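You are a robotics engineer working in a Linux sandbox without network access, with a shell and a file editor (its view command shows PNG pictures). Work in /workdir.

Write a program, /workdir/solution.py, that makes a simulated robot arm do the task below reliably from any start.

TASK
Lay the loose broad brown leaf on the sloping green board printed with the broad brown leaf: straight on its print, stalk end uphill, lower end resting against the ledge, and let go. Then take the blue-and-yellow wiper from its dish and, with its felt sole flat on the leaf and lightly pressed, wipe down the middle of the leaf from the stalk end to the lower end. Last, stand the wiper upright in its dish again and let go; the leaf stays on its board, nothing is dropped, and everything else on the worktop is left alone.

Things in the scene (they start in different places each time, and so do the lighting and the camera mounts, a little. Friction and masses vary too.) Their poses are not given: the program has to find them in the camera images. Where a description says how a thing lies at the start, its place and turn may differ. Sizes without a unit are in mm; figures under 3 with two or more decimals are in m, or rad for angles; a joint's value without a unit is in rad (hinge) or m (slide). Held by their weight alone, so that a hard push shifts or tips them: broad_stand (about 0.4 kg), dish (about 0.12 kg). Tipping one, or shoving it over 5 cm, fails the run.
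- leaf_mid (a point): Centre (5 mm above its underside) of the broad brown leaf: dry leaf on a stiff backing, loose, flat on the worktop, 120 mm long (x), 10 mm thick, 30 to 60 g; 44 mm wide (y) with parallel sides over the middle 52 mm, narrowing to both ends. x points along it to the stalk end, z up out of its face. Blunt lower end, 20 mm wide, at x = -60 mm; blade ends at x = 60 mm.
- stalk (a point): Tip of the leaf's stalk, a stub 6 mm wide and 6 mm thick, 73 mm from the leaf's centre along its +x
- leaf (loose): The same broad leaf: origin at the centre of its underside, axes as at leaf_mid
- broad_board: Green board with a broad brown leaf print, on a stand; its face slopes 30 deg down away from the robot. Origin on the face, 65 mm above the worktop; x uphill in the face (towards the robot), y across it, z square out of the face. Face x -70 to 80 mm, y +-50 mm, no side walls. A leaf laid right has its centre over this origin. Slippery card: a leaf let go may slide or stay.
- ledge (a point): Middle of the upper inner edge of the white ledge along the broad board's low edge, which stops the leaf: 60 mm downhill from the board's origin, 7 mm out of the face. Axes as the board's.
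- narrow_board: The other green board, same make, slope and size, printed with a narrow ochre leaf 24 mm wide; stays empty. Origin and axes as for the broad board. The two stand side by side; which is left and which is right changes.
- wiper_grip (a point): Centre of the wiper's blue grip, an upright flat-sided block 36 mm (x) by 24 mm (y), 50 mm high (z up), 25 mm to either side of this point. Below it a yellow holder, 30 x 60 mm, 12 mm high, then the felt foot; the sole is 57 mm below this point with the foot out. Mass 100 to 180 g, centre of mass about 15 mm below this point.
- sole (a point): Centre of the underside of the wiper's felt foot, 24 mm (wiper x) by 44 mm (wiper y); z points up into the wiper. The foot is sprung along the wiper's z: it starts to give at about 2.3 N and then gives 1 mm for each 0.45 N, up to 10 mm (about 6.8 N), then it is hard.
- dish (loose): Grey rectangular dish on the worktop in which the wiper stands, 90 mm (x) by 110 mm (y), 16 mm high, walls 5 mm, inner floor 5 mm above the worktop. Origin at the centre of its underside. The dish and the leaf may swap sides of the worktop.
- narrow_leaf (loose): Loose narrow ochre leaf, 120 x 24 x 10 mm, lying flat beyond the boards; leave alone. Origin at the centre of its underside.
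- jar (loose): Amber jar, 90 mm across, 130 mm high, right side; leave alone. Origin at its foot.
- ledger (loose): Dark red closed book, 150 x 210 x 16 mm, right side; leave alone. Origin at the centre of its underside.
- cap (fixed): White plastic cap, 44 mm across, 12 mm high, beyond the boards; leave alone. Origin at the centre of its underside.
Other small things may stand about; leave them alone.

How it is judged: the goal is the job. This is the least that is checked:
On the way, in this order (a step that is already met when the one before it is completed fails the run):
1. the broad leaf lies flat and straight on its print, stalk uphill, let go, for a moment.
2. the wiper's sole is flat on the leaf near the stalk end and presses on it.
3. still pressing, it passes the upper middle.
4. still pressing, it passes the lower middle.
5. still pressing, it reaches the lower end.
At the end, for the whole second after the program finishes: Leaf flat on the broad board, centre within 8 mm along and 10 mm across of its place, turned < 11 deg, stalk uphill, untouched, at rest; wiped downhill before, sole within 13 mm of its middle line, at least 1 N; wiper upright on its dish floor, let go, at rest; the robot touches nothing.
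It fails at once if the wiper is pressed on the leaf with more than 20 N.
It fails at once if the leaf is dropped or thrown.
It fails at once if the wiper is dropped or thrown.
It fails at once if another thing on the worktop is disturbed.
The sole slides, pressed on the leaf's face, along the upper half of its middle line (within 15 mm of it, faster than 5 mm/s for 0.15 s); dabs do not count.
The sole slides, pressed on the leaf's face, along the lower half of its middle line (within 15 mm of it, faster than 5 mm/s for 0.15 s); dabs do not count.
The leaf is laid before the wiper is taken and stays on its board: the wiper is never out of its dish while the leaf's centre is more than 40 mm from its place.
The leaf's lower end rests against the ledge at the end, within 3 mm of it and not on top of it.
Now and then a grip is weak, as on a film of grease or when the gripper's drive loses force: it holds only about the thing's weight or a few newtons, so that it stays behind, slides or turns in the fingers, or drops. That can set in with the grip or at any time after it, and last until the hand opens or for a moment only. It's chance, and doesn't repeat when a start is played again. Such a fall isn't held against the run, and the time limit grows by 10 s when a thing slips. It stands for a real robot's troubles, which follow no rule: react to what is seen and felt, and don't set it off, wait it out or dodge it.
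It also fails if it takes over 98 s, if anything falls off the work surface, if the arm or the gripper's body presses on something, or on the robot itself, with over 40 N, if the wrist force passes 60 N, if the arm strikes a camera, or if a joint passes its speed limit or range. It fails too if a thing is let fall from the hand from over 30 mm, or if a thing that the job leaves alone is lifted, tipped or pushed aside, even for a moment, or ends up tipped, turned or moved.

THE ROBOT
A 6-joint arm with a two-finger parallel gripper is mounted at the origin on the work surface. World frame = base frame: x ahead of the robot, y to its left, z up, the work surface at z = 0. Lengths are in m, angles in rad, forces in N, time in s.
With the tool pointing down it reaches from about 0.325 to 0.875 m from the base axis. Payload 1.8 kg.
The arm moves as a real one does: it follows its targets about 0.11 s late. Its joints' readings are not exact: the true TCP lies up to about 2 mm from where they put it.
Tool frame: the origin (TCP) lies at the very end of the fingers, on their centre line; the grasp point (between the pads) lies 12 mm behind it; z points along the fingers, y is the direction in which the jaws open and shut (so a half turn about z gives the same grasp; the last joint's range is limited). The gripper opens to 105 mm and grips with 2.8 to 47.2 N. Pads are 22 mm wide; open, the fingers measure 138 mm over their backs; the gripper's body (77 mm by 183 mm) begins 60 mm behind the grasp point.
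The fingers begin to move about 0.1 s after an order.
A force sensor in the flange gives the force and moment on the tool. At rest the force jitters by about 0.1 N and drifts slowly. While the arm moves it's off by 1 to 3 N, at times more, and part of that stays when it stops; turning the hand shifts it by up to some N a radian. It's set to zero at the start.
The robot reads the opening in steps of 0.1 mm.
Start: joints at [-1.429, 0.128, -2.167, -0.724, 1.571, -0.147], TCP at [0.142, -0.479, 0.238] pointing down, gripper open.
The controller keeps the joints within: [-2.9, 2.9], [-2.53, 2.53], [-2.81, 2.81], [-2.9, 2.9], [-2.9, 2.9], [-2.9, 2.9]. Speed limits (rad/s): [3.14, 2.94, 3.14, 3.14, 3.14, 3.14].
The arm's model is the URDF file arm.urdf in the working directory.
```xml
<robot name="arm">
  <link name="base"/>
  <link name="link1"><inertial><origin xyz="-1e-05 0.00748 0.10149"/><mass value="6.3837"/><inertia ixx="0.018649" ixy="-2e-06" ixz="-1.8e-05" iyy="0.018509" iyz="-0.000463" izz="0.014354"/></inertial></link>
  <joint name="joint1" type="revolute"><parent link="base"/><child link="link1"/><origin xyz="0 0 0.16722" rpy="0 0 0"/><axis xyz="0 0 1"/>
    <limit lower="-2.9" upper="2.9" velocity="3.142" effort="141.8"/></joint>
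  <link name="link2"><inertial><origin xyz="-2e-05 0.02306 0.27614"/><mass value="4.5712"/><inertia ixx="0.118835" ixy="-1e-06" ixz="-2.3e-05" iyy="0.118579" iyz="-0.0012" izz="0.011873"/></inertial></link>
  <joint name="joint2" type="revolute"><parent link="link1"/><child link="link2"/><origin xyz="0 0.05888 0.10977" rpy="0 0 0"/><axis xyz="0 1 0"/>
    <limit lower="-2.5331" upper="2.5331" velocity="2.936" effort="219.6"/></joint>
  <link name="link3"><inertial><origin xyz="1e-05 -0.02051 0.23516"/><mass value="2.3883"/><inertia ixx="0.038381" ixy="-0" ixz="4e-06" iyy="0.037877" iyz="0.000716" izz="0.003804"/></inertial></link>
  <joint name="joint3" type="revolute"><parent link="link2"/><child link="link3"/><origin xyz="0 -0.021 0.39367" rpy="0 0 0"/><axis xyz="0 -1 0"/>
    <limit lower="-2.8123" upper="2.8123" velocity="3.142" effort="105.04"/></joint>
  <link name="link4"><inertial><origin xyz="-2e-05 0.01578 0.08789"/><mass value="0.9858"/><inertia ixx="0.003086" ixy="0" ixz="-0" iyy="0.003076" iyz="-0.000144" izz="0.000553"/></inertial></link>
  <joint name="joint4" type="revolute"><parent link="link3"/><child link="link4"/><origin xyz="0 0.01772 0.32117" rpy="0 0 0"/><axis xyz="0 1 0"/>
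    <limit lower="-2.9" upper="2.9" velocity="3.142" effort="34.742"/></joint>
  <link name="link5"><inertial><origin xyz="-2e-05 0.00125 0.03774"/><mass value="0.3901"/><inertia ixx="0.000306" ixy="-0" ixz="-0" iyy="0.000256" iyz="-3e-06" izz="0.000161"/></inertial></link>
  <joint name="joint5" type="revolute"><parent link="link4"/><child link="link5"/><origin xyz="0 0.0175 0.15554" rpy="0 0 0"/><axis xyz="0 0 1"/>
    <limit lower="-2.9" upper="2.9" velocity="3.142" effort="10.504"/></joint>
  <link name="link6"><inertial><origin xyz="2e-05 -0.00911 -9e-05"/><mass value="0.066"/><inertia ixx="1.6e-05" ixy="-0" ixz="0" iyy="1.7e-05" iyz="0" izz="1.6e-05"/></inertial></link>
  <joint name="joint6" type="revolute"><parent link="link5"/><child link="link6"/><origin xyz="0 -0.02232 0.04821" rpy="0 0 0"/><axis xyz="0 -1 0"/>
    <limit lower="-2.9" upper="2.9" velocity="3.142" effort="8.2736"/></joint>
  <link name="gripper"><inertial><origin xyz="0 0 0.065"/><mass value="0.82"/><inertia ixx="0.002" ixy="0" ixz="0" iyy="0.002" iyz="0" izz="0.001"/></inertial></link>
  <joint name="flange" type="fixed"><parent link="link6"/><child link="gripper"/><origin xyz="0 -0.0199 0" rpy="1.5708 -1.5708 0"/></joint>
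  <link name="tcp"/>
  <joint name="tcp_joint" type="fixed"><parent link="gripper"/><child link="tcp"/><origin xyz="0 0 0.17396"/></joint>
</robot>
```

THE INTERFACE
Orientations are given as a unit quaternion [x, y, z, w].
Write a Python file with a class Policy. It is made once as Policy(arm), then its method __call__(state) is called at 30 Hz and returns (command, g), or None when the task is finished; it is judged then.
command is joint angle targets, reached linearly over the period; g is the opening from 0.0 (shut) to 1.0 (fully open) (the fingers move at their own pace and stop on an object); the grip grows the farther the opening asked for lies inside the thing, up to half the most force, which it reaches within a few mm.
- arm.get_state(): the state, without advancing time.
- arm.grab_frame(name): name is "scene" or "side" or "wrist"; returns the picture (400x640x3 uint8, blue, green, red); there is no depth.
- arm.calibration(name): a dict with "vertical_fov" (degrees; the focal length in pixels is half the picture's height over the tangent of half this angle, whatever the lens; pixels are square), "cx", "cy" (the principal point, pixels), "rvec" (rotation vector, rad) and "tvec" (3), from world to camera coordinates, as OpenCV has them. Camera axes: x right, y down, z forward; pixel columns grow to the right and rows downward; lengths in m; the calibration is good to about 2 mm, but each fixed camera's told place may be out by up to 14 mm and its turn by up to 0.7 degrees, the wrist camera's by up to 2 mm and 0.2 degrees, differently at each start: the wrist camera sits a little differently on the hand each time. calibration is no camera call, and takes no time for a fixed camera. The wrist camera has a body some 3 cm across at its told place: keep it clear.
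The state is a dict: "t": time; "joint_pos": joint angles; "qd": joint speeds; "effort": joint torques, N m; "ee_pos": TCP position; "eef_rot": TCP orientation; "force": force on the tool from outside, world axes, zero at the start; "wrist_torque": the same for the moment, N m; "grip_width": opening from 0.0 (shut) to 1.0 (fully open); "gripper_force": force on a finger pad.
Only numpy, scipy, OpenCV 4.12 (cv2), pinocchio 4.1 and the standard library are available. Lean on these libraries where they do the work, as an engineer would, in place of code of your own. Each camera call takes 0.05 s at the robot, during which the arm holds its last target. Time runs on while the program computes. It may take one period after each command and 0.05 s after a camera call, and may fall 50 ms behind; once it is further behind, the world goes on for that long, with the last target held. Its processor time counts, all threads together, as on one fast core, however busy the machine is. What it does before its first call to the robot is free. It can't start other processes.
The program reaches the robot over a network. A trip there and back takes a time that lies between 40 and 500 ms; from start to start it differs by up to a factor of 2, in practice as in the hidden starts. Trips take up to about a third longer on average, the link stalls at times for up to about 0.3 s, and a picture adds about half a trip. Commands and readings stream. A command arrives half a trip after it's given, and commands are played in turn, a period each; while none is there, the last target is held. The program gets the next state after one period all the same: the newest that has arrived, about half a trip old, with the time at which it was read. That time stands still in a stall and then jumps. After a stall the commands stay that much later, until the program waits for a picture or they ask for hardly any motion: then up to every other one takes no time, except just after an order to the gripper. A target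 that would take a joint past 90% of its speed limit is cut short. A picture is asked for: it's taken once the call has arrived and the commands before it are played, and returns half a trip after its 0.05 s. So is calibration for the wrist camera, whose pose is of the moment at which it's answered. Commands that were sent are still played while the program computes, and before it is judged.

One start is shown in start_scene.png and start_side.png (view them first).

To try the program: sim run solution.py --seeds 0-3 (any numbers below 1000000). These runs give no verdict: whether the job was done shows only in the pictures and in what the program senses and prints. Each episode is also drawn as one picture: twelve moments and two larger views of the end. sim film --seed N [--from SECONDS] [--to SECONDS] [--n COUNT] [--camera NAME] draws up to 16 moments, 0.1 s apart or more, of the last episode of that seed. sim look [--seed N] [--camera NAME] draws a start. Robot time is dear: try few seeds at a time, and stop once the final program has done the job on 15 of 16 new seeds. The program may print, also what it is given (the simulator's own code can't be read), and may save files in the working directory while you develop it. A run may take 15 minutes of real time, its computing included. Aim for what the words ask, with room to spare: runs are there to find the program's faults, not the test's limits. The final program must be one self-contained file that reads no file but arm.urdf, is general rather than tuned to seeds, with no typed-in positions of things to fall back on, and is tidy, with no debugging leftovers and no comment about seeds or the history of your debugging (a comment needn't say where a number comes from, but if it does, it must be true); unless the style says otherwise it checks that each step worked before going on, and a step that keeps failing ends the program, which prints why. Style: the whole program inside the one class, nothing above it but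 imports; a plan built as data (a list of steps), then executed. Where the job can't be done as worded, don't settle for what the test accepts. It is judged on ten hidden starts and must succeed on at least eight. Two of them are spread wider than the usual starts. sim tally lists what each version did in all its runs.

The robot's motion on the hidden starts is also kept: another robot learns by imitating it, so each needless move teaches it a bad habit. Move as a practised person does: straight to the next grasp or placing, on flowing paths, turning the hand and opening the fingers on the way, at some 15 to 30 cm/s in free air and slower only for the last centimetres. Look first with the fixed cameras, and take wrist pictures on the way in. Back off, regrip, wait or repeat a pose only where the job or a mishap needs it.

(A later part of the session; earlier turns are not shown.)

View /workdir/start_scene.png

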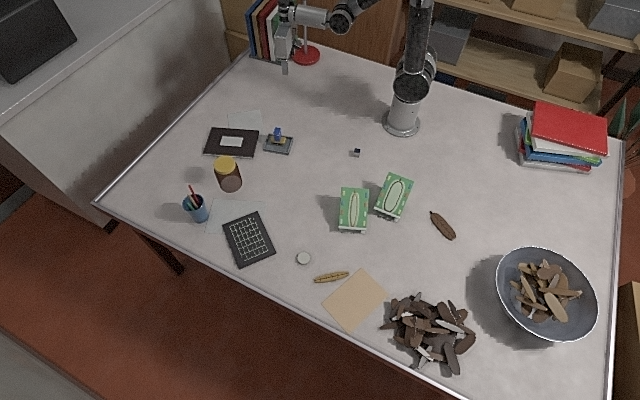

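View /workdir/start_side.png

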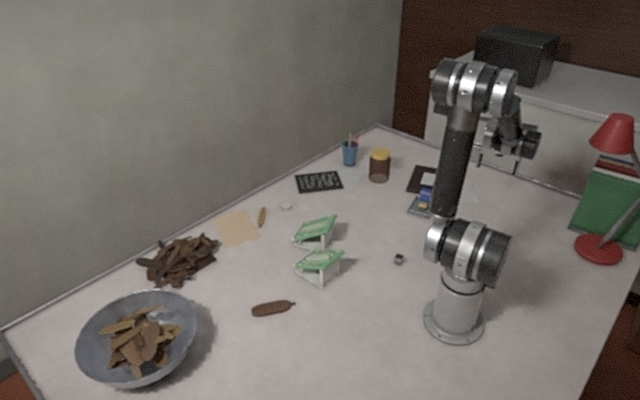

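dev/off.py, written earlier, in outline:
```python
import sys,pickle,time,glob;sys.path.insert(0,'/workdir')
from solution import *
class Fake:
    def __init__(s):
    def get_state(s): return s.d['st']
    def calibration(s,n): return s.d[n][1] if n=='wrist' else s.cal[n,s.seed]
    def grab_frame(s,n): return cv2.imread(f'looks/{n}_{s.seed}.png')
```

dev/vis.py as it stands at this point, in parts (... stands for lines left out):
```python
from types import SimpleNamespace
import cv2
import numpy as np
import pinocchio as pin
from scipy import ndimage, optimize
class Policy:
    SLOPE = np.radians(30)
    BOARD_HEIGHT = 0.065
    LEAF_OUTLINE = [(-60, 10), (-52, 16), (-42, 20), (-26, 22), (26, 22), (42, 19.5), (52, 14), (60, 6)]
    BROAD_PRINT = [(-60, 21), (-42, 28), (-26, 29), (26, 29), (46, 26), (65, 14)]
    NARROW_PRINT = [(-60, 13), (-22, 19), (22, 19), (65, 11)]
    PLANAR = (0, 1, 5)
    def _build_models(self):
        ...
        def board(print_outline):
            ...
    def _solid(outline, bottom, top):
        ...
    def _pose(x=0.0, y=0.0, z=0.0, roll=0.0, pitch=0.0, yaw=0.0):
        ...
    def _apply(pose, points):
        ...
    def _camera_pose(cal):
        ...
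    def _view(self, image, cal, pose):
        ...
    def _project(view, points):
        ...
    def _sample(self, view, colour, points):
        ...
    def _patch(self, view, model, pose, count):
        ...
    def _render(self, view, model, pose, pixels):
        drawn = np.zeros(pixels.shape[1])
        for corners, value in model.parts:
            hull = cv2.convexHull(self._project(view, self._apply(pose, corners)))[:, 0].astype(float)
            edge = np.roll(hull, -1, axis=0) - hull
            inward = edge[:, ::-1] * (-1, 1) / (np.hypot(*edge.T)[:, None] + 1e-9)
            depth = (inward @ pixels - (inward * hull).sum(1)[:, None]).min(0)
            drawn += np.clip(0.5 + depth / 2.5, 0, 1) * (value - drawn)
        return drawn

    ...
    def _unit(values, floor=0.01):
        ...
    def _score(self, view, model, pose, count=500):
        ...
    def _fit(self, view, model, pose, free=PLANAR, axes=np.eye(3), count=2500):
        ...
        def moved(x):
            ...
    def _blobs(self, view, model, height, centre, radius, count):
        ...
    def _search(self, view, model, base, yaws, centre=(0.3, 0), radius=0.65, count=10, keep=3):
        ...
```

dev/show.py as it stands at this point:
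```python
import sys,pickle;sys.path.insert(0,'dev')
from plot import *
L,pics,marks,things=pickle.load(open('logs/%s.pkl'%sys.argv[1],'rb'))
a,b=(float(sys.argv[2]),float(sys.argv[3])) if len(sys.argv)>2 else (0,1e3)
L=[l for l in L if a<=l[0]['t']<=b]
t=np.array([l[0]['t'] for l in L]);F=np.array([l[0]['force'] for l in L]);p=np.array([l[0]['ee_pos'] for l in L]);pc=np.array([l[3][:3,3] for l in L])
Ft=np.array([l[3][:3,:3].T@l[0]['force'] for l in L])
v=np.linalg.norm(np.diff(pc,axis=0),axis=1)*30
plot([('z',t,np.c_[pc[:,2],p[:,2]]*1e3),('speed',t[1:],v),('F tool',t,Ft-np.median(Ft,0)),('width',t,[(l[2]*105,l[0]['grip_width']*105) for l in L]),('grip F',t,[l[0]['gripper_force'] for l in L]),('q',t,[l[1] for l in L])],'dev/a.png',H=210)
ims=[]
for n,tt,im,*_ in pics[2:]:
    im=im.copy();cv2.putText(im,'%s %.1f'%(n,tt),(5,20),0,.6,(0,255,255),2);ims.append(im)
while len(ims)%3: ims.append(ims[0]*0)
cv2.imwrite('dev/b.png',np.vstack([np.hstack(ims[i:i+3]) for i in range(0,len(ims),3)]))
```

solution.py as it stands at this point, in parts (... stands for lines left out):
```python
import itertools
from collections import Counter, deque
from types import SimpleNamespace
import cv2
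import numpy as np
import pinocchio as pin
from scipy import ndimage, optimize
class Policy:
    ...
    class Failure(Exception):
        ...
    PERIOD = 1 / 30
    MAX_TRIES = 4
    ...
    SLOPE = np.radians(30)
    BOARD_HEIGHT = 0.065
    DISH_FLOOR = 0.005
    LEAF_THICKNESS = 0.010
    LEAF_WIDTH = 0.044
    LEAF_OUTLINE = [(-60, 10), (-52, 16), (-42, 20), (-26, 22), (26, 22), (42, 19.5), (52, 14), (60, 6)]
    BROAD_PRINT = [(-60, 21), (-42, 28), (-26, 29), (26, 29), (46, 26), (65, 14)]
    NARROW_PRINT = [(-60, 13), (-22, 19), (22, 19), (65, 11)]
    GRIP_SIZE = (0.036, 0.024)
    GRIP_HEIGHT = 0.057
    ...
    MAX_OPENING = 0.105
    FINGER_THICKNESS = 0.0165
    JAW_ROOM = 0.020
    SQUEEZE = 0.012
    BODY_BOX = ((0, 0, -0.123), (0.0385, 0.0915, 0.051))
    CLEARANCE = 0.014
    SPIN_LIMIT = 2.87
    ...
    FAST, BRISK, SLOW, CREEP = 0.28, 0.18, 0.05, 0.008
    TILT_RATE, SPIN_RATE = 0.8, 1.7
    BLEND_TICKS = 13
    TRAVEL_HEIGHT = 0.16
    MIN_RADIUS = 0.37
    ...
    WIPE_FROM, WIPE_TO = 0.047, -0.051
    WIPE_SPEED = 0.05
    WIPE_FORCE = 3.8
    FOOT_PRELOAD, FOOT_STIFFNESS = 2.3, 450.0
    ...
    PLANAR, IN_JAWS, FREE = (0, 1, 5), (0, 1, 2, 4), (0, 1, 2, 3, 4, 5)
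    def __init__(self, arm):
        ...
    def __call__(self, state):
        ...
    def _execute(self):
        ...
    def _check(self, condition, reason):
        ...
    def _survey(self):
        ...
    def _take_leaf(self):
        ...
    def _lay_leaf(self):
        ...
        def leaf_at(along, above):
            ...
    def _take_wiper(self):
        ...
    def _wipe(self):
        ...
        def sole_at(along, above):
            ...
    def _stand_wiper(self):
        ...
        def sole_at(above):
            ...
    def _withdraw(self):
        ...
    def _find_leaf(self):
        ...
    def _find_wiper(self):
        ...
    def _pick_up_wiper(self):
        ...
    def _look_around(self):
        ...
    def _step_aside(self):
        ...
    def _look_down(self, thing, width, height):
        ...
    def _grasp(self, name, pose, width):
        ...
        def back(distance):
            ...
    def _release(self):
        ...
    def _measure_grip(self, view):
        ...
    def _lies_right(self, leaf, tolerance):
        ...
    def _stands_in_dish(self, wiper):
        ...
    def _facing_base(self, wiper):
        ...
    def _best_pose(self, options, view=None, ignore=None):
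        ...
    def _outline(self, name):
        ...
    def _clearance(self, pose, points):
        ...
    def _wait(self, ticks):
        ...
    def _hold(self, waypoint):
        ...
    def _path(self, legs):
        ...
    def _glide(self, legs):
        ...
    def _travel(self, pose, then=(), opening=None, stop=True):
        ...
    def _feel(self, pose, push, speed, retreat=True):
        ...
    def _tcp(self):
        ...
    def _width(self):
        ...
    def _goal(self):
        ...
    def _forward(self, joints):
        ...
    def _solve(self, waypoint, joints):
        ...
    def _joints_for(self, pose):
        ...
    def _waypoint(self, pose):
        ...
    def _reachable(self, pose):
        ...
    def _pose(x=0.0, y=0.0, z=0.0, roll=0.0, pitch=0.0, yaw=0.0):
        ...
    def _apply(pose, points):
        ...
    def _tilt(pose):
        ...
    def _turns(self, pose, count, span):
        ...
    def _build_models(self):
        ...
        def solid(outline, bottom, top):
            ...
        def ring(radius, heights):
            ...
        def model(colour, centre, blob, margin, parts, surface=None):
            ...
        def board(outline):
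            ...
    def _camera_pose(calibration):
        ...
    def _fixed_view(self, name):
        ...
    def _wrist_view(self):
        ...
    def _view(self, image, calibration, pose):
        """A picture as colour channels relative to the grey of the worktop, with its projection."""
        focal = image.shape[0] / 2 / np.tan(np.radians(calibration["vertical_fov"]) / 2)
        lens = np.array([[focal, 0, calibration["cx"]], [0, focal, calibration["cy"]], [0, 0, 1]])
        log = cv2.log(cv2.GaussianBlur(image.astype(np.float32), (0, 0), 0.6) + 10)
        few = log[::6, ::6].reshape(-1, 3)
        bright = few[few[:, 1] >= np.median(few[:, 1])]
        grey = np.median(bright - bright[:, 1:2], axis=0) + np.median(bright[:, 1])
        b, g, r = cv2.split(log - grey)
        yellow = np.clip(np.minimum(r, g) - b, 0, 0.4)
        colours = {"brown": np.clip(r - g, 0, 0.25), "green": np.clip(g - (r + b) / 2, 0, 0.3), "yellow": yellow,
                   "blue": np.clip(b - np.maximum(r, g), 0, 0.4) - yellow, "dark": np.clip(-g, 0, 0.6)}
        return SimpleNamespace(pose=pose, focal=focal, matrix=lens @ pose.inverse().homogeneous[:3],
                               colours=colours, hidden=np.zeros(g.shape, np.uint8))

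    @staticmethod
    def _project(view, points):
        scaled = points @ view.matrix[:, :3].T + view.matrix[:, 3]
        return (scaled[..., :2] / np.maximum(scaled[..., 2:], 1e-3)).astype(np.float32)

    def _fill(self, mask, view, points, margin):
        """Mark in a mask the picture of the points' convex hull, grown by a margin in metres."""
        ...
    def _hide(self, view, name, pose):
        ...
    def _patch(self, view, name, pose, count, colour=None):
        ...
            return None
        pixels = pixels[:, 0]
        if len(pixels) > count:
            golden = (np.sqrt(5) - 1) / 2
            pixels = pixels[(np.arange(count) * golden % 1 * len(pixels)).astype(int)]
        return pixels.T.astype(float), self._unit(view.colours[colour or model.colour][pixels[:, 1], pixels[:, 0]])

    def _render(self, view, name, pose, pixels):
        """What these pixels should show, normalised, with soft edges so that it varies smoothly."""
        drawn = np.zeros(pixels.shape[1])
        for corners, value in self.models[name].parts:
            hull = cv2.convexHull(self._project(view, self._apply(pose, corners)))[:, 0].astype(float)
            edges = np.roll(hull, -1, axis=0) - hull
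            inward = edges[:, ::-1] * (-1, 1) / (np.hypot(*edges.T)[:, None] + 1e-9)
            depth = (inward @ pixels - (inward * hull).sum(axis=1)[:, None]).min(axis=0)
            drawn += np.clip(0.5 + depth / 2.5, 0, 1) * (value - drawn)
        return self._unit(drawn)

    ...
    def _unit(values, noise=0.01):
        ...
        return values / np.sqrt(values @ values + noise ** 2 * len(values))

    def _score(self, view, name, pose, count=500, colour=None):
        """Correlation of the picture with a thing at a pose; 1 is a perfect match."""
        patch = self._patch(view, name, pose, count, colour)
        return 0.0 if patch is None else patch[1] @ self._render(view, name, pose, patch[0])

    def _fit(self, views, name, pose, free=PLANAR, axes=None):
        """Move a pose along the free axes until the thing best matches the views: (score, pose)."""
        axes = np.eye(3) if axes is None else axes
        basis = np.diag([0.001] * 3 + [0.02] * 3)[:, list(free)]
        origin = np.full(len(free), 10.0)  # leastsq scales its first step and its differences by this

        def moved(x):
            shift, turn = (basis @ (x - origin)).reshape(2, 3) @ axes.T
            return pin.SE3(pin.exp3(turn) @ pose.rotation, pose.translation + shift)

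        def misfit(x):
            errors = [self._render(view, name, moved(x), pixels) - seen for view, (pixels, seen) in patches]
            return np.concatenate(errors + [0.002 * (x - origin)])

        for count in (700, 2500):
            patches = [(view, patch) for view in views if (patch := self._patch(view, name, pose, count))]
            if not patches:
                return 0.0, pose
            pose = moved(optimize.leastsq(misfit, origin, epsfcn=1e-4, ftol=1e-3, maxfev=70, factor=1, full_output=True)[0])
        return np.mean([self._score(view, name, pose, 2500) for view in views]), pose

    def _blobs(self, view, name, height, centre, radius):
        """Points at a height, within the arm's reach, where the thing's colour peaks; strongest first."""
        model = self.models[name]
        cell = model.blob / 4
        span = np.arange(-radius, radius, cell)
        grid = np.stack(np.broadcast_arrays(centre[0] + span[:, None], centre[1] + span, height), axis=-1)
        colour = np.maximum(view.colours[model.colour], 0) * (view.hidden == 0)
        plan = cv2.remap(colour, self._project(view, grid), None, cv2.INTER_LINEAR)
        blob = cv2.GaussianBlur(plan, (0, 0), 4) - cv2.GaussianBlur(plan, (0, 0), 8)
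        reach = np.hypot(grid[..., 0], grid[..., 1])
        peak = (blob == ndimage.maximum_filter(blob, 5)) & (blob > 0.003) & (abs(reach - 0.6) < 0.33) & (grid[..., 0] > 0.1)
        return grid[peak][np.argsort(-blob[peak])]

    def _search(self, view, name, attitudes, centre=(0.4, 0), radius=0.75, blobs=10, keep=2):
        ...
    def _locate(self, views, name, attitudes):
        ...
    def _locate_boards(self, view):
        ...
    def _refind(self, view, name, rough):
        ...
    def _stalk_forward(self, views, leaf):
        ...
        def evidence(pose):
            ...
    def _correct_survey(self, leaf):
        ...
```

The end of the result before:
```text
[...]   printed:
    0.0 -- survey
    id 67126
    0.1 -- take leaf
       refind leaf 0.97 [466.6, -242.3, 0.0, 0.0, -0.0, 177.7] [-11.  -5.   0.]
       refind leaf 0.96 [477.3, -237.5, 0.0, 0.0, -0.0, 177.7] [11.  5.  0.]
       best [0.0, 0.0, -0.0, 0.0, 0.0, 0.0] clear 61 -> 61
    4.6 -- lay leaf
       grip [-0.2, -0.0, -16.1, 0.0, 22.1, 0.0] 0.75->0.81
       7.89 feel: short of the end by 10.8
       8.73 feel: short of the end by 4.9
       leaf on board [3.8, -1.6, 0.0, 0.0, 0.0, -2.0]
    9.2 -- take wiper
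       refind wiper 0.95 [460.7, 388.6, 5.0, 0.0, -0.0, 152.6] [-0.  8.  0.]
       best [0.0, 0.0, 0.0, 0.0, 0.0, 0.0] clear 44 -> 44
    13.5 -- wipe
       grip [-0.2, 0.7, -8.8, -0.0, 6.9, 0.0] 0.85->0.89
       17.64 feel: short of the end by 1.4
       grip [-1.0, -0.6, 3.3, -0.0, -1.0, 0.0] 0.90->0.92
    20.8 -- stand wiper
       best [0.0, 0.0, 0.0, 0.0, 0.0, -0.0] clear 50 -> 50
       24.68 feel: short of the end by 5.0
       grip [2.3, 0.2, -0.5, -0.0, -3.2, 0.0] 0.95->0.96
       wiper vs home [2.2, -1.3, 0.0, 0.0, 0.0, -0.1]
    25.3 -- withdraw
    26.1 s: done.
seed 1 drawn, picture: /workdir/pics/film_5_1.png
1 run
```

```bash
cd /workdir; python3 dev/show.py 67126
```

View /workdir/dev/a.png

View /workdir/dev/b.png

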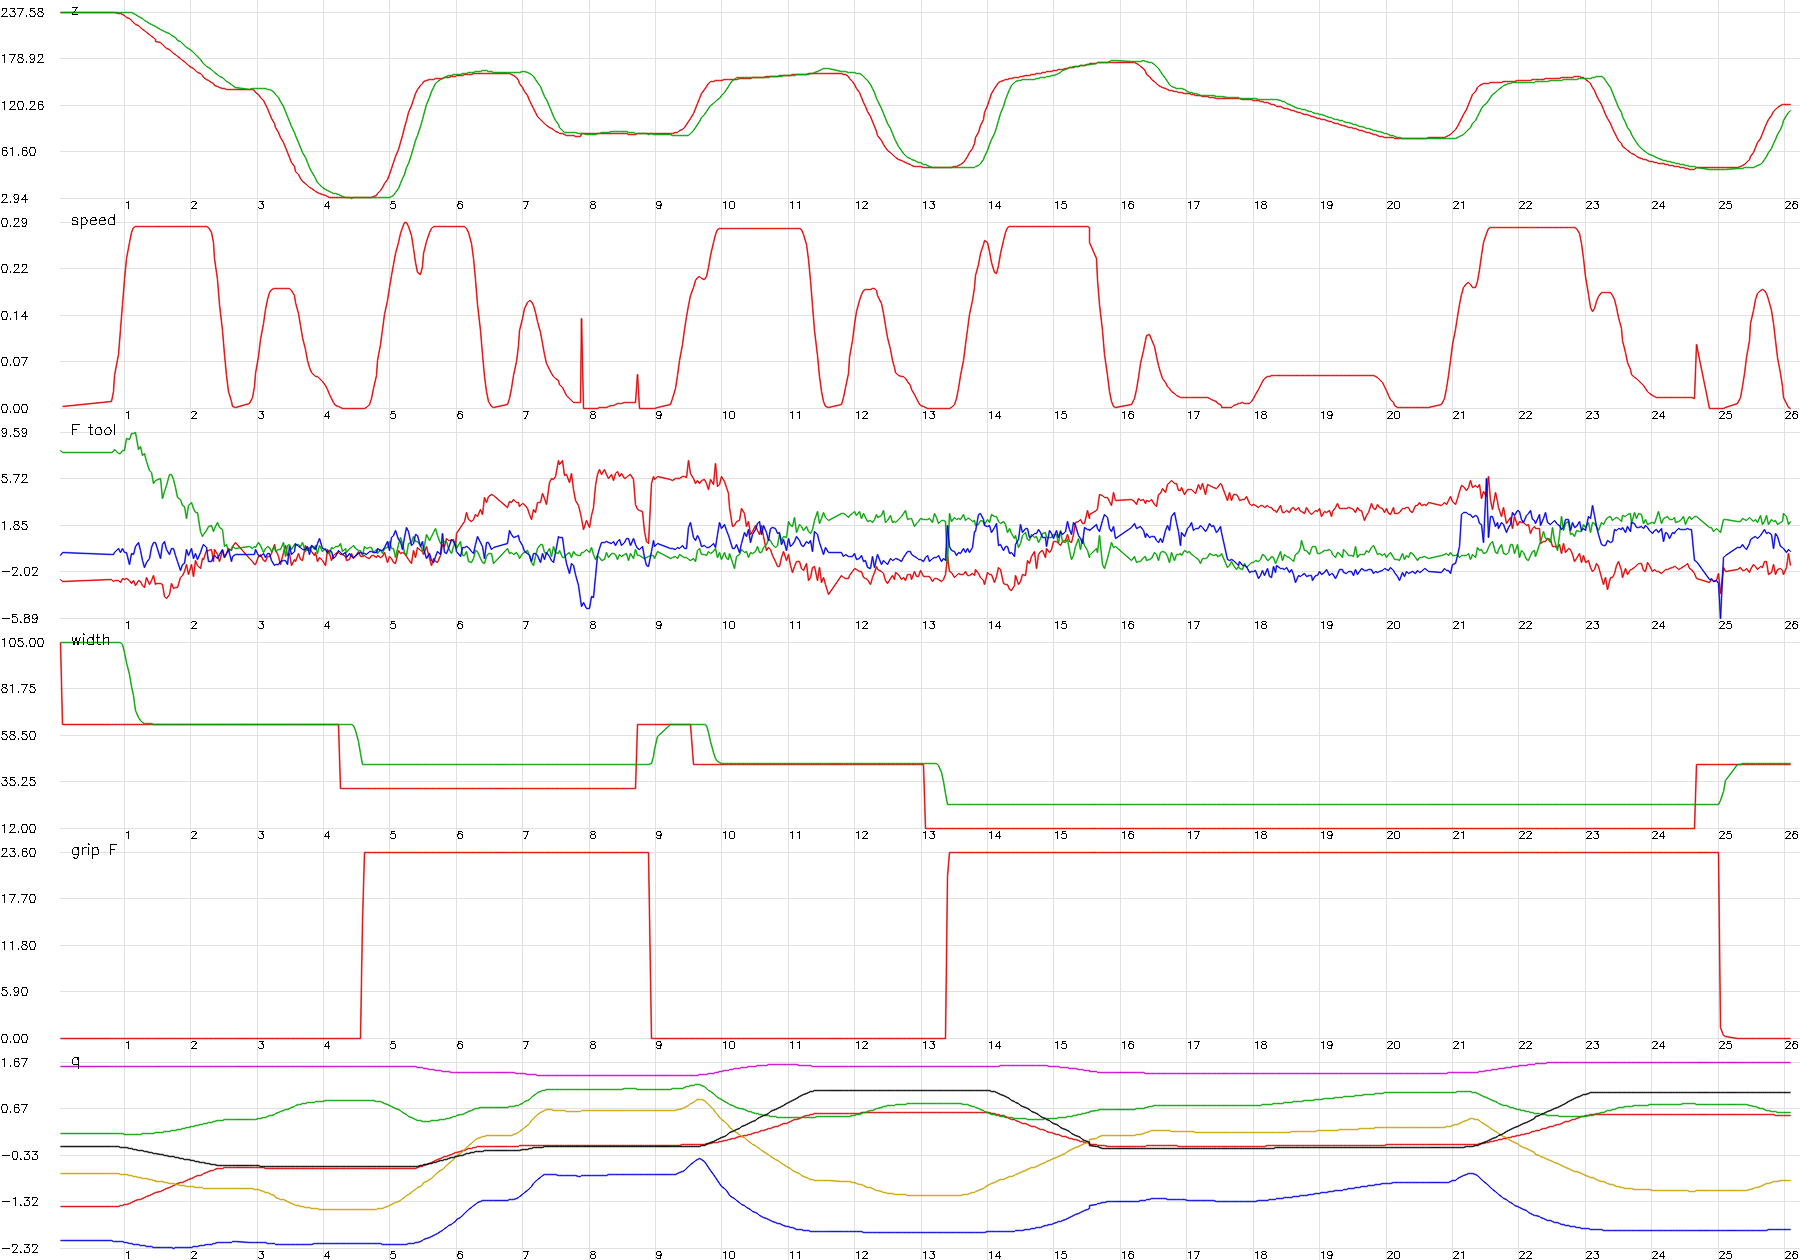

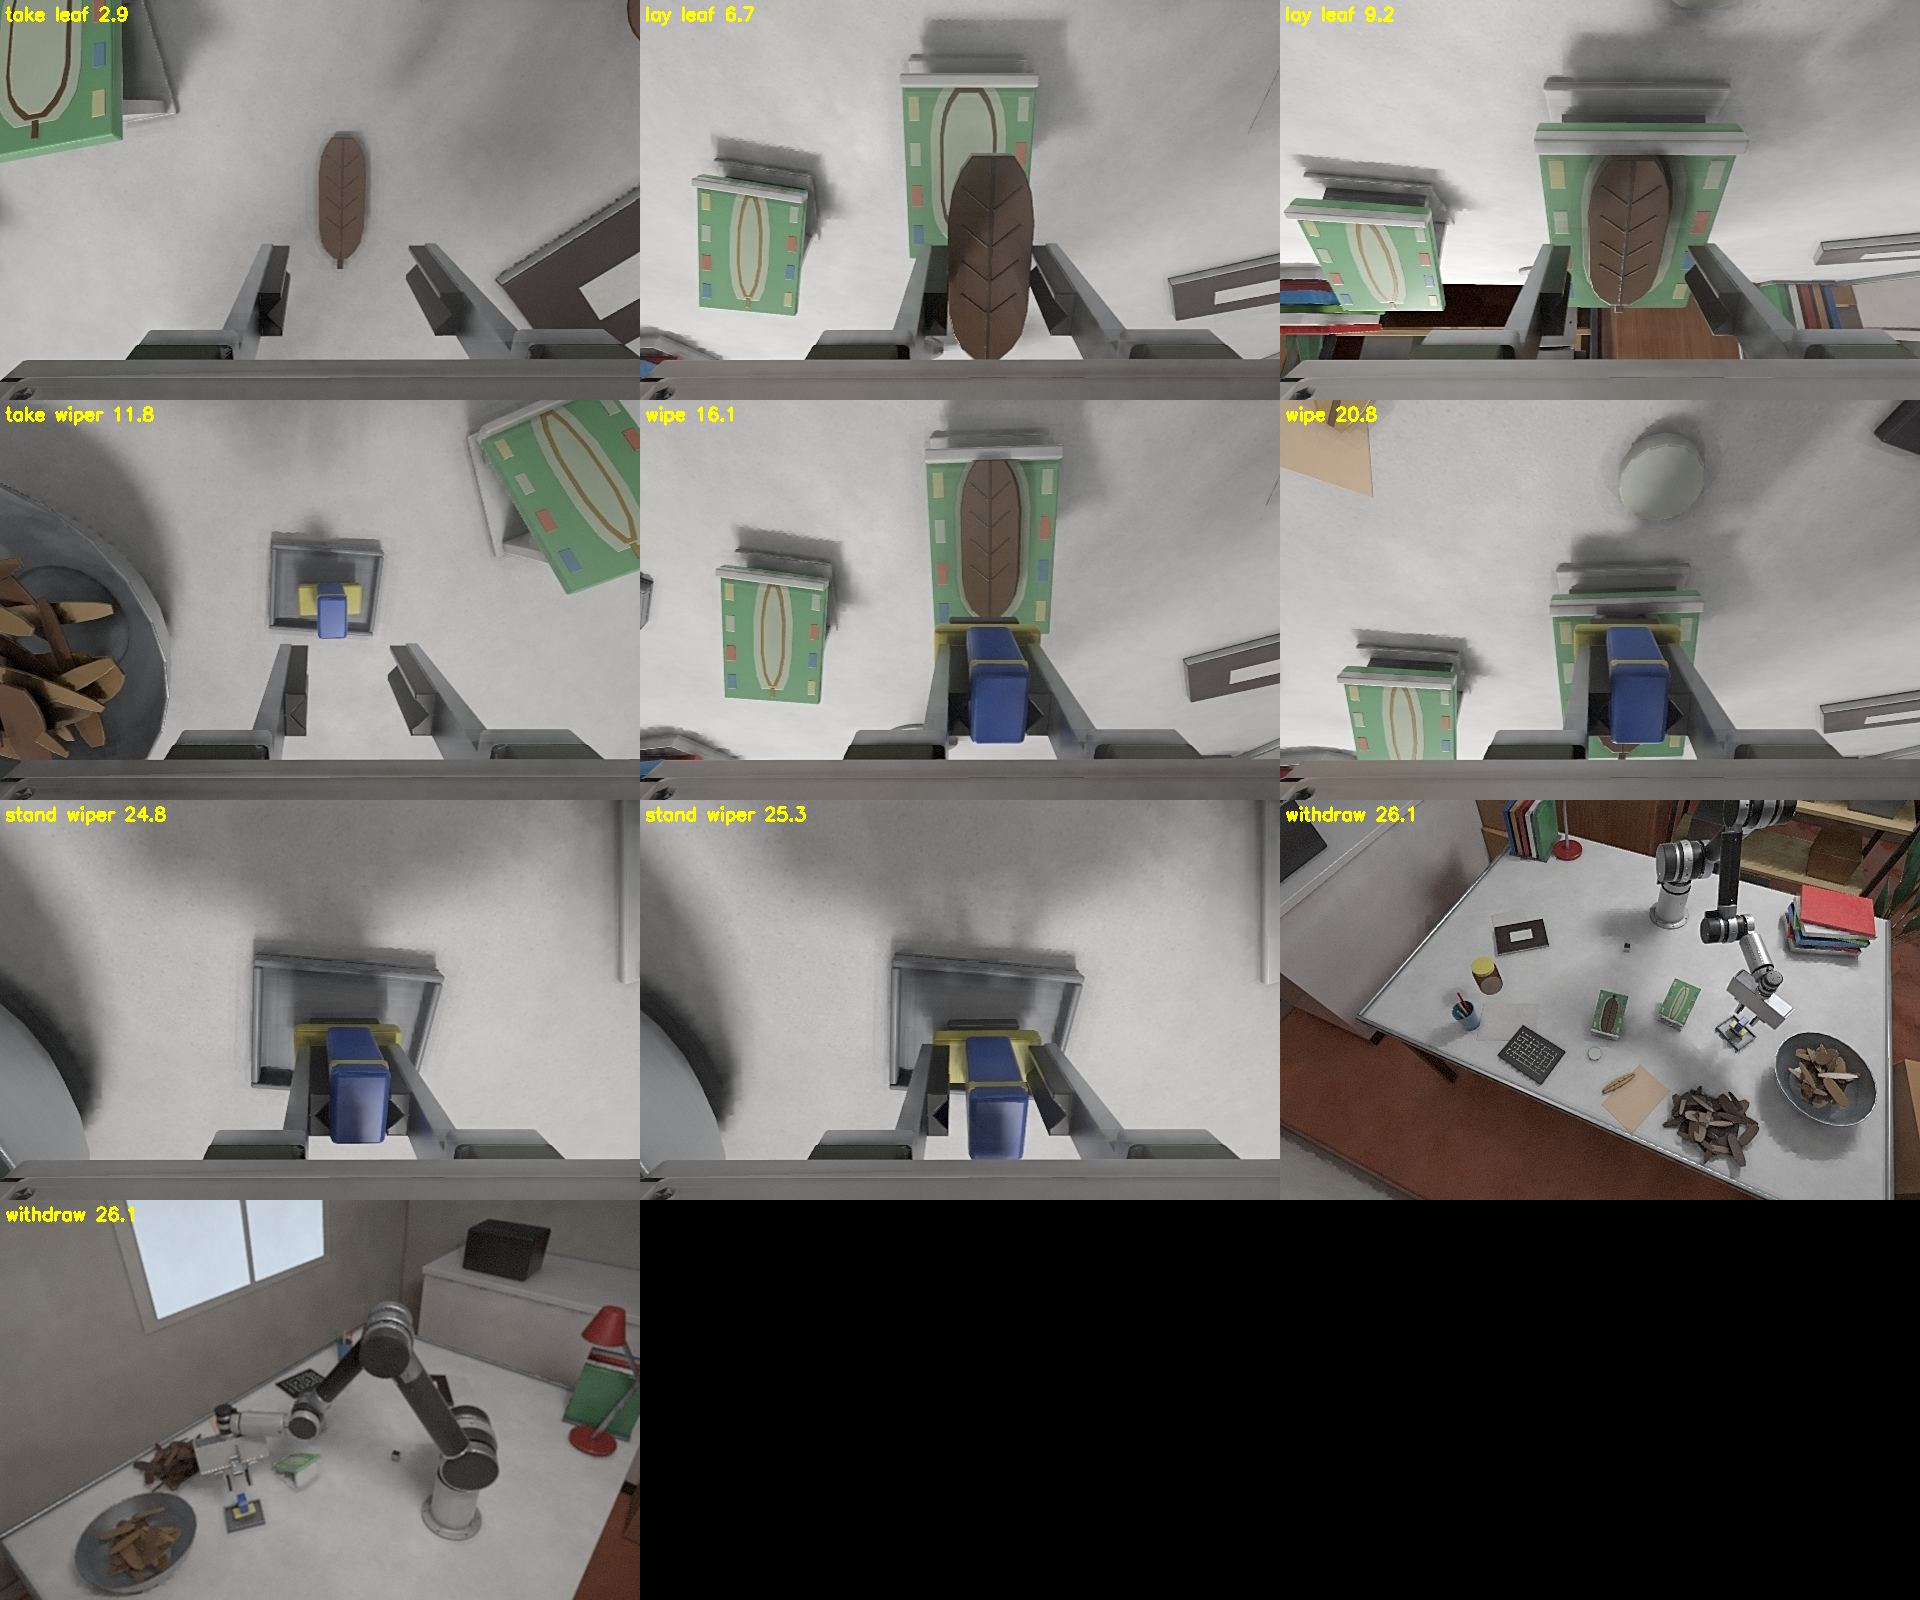

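```bash
cd /workdir; python3 - <<'E'
s=open('solution.py').read()
a=s.index('    def _fit(self, views'); b=s.index('    def _blobs(')
s=s[:a]+'''    def _mover(self, pose, free, axes):
        """A function that moves a pose along the free axes, in steps of 1 mm and 0.02 rad."""
        basis = np.diag([0.001] * 3 + [0.02] * 3)[:, list(free)]
        axes = np.eye(3) if axes is None else axes

        def moved(steps):
            shift, turn = (basis @ steps).reshape(2, 3) @ axes.T
            return pin.SE3(pin.exp3(turn) @ pose.rotation, pose.translation + shift)

        return moved

    def _fit(self, views, name, pose, free=PLANAR, axes=None):
        """Move a pose until the thing's colours best match the views: (score, pose)."""
        origin = np.full(len(free), 10.0)  # leastsq scales its first step and its differences by this

        def misfit(x):
            errors = [self._render(view, name, moved(x - origin), pixels) - seen for view, (pixels, seen) in patches]
            return np.concatenate(errors + [0.002 * (x - origin)])

        for count in (700, 2000):
            patches = [(view, patch) for view in views if (patch := self._patch(view, name, pose, count))]
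            if not patches:
                return 0.0, pose
            moved = self._mover(pose, free, axes)
            best = optimize.leastsq(misfit, origin, epsfcn=1e-4, ftol=1e-3, maxfev=70, factor=1, full_output=True)[0]
            pose = moved(best - origin)
        return np.mean([self._score(view, name, pose, 2000) for view in views]), pose

    def _edges(self, view, name, pose, reach):
        """Points on the thing's visible outline, their normals in the picture, and the edges found along these."""
        points, normals = [], []
        for corners, _ in self.models[name].parts:
            pixels = self._project(view, self._apply(pose, corners))
            hull = cv2.convexHull(pixels, returnPoints=False)[:, 0]
            for a, b in zip(hull, np.roll(hull, -1)):
                run = pixels[b] - pixels[a]
                count = int(min(np.hypot(*run), 400) / 4)
                if count:
                    points += [corners[a] + (corners[b] - corners[a]) * (k + 0.5) / count for k in range(count)]
                    normals += [run[::-1] * (1, -1) / np.hypot(*run)] * count
        points, normals = np.reshape(points, (-1, 3)), np.reshape(normals, (-1, 2))
        if not len(points):
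            return points, normals, normals
        pixels = self._project(view, self._apply(pose, points))
        offsets = np.arange(-reach - 1, reach + 1.1, 0.5)
        lines = (pixels[:, None] + offsets[:, None] * normals[:, None]).astype(np.float32)
        inside, outside = (self._draw(view, name, pose, (pixels + side * normals).T) for side in (-1.5, 1.5))
        hidden = cv2.remap(view.hidden, lines, None, cv2.INTER_NEAREST, borderValue=1).any(axis=1)
        usable = (abs(inside - outside) > 0.5) & ~hidden
        profile = cv2.remap(view.opponent, lines, None, cv2.INTER_CUBIC)
        strength = np.linalg.norm(profile[:, 2:] - profile[:, :-2], axis=2)
        peak = 1 + (strength * np.exp(-0.5 * (offsets[1:-1] / reach) ** 2))[:, 1:-1].argmax(axis=1)
        before, at, after = (strength[np.arange(len(peak)), peak + k] for k in (-1, 0, 1))
        shift = offsets[peak + 1] + 0.25 * np.clip((after - before) / np.maximum(2 * at - before - after, 1e-3), -1, 1)
        shift[at < 5] = 4 * reach
        return points[usable], normals[usable], (pixels + shift[:, None] * normals)[usable]

    def _snap(self, views, name, pose, free=PLANAR, axes=None):
        """Move a nearly right pose until its outline lies on the edges in the views: (share that does, pose)."""
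        def misses(steps):
            return np.concatenate([((self._project(view, self._apply(moved(steps), points), float) - found) * normals).sum(axis=1)
                                   for view, (points, normals, found) in edges])

        for reach in (6, 3, 2):
            edges = [(view, self._edges(view, name, pose, reach)) for view in views]
            moved = self._mover(pose, free, axes)
            steps = optimize.least_squares(lambda x: np.r_[misses(x), 0.1 * x], np.zeros(len(free)),
                                           loss="cauchy", f_scale=reach / 4, ftol=1e-3).x
            pose, errors = moved(steps), misses(steps)
        return np.sum(abs(errors) < 1.2) / max(len(errors), 20), pose

'''+s[b:]
s=s.replace('''    def _render(self, view, name, pose, pixels):
        """What these pixels should show, normalised, with soft edges so that it varies smoothly."""''','''    def _draw(self, view, name, pose, pixels):
        """What these pixels should show, with soft edges so that it varies smoothly."""''').replace("        return self._unit(drawn)\n","        return drawn\n")
s=s.replace("self._render(view, name, moved(x - origin), pixels) - seen for view, (pixels, seen) in patches]","self._unit(self._draw(view, name, moved(x - origin), pixels)) - seen\n                      for view, (pixels, seen) in patches]").replace("self._render(view, name, pose, patch[0])","self._unit(self._draw(view, name, pose, patch[0]))")
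s=s.replace("def _project(view, points):","def _project(view, points, kind=np.float32):").replace("1e-3)).astype(np.float32)","1e-3)).astype(kind)")
s=s.replace('''        log = cv2.log(cv2.GaussianBlur(image.astype(np.float32), (0, 0), 0.6) + 10)
''','''        smooth = cv2.GaussianBlur(image.astype(np.float32), (0, 0), 0.6)
        opponent = cv2.transform(smooth, np.array([[0.2, 0.2, 0.2], [0, -2, 2], [-2, 1, 1]]))
        log = cv2.log(smooth + 10)
''').replace("colours=colours, hidden","colours=colours, opponent=opponent, hidden")
open('solution.py','w').write(s)
E
cat > dev/rv.py <<'E'
import sys,pickle,time;sys.path.insert(0,'dev')
from off import *
def fmt(p): return np.r_[p.translation*1e3, np.degrees(pin.rpy.matrixToRpy(p.rotation))].round(1).tolist()
P=Policy(Fake())
def load(i):
    L,pics,marks,things=pickle.load(open('logs/%s.pkl'%i,'rb')); out=[]
    for n,t,im,cal,cp,tcp,w in pics:
        tcp=pin.SE3(tcp)
        if cal['vertical_fov']>62:
            P.arm.grab_frame=lambda n:im; st=dict(P.state,ee_pos=tcp.translation,eef_rot=pin.SE3ToXYZQUAT(tcp)[3:],grip_width=w/.105); P.arm.get_state=lambda:st
            g=P._wrist_view()
            try:
                while 1: next(g)
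            except StopIteration as e: v=e.value
        else: v=P._view(im,cal,pin.SE3(cp))
        v.img=im;v.tcp=tcp;v.step=n;v.t=t;out.append(v)
    return out,{k:pin.SE3(v) for k,v in things.items()}
def draw(v,name,pose,z=3,box=(220,60,460,380)):
    im=cv2.resize((v.img*(1-.4*v.hidden[...,None])).astype(np.uint8),None,fx=z,fy=z,interpolation=cv2.INTER_CUBIC)
    pts,n,f=P._edges(v,name,pose,2)
    for u in P._project(v,P._apply(pose,pts)): cv2.circle(im,tuple(((u+.5)*z).astype(int)),1,(0,0,255),-1)
    for u in f: cv2.circle(im,tuple(((u+.5)*z).astype(int)),1,(0,255,255),-1)
    return im[box[1]*z:box[3]*z,box[0]*z:box[2]*z]
E
cat > dev/t5.py <<'E'
from rv import *
V,T=load(67126);ims=[]
for k,name,z in ((3,'leaf',.003),(7,'wiper',.037),(8,'wiper',.037),(9,'wiper',.037)):
    v=V[k];nom=v.tcp*(P._pose(z=z)*P.flip).inverse()
    for free in ((0,1),(0,1,2,4)):
        t=time.time();sc,p=P._snap([v],name,nom,free,v.tcp.rotation);print(name,free,round(sc,2),fmt(nom.inverse()*p),round(time.time()-t,3))
    ims.append(draw(v,name,p,2))
    if k==3:
        P._hide(v,'leaf',p);sc,b=P._snap([v],'broad',T['broad']);print(sc,fmt(T['broad'].inverse()*b));ims.append(draw(v,'broad',b,2))
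for k,name,p0 in ((2,'leaf',P._pose(.4666,-.2423,yaw=3.10)),(5,'wiper',P._pose(.4607,.3886,.005,yaw=2.66)),(4,'leaf',T['leaf']),(7,'leaf',T['leaf']),(7,'broad',T['broad'])):
    v=V[k]
    for free in (P.PLANAR,P.FREE):
        sc,p=P._snap([v],name,p0,free,p0.rotation if name!='broad' else None);print(k,name,round(sc,2),fmt(p0.inverse()*p))
    ims.append(draw(v,name,p,2))
cv2.imwrite('dev/a.png',np.vstack([np.hstack(ims[:5]),np.hstack(ims[5:])]))
print([(i,v.step) for i,v in enumerate(V)])
E
sed -i 's/((3,.leaf.,.003),(7,.wiper.,.037),(8,.wiper.,.037),(9,.wiper.,.037))/((3,"leaf",.003),(6,"wiper",.037),(7,"wiper",.037),(8,"wiper",.037))/; s/(7,.leaf.,T/(6,"leaf",T/; s/(7,.broad.,T/(6,"broad",T/' dev/t5.py;  python3 dev/t5.py
```

View /workdir/dev/a.png

```text
leaf (0, 1) 0.9 [3.4, -0.9, 0.0, 0.0, -0.0, 0.0] 0.017
leaf (0, 1, 2, 4) 0.96 [3.7, -0.8, 2.3, 0.0, -7.3, 0.0] 0.01
0.9722222222222222 [0.1, 0.0, -0.0, -0.0, -0.0, -0.1]
wiper (0, 1) 0.9 [0.8, -1.9, 0.0, 0.0, 0.0, 0.0] 0.012
wiper (0, 1, 2, 4) 0.98 [1.5, -0.9, -3.6, 0.0, 1.3, 0.0] 0.013
wiper (0, 1) 0.95 [0.8, -1.4, 0.0, 0.0, -0.0, 0.0] 0.011
wiper (0, 1, 2, 4) 1.0 [1.9, -0.7, -4.7, -0.0, 1.5, 0.0] 0.012
wiper (0, 1) 0.86 [0.9, -1.4, 0.0, 0.0, 0.0, 0.0] 0.011
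wiper (0, 1, 2, 4) 1.0 [2.3, -0.4, -5.6, -0.0, 1.5, 0.0] 0.012
2 leaf 1.0 [-0.8, -0.1, 0.0, 0.0, -0.0, 0.1]
2 leaf 1.0 [-0.7, 0.1, -0.6, 1.5, -0.9, 0.1]
5 wiper 0.78 [-0.8, 0.3, 0.0, 0.0, -0.0, 0.6]
5 wiper 0.99 [3.4, 0.7, -8.2, 0.1, -0.6, 0.4]
4 leaf 0.87 [-1.0, 1.0, -0.0, -0.0, 0.0, 3.9]
4 leaf 0.93 [-2.3, 1.5, -1.9, 3.7, 3.8, 4.4]
6 leaf 0.6 [-5.5, 3.2, -0.0, -0.0, 0.0, 1.5]
6 leaf 0.76 [-3.3, 4.7, 17.4, 22.2, 0.4, 1.8]
6 broad 0.28 [-1.5, -0.2, 0.9, 0.1, -0.0, 0.1]
6 broad 0.71 [-3.0, 4.1, -12.2, -0.3, 1.0, 0.1]
[(0, 'survey'), (1, 'survey'), (2, 'take leaf'), (3, 'lay leaf'), (4, 'lay leaf'), (5, 'take wiper'), (6, 'wipe'), (7, 'wipe'), (8, 'stand wiper'), (9, 'stand wiper'), (10, 'withdraw'), (11, 'withdraw')]
```

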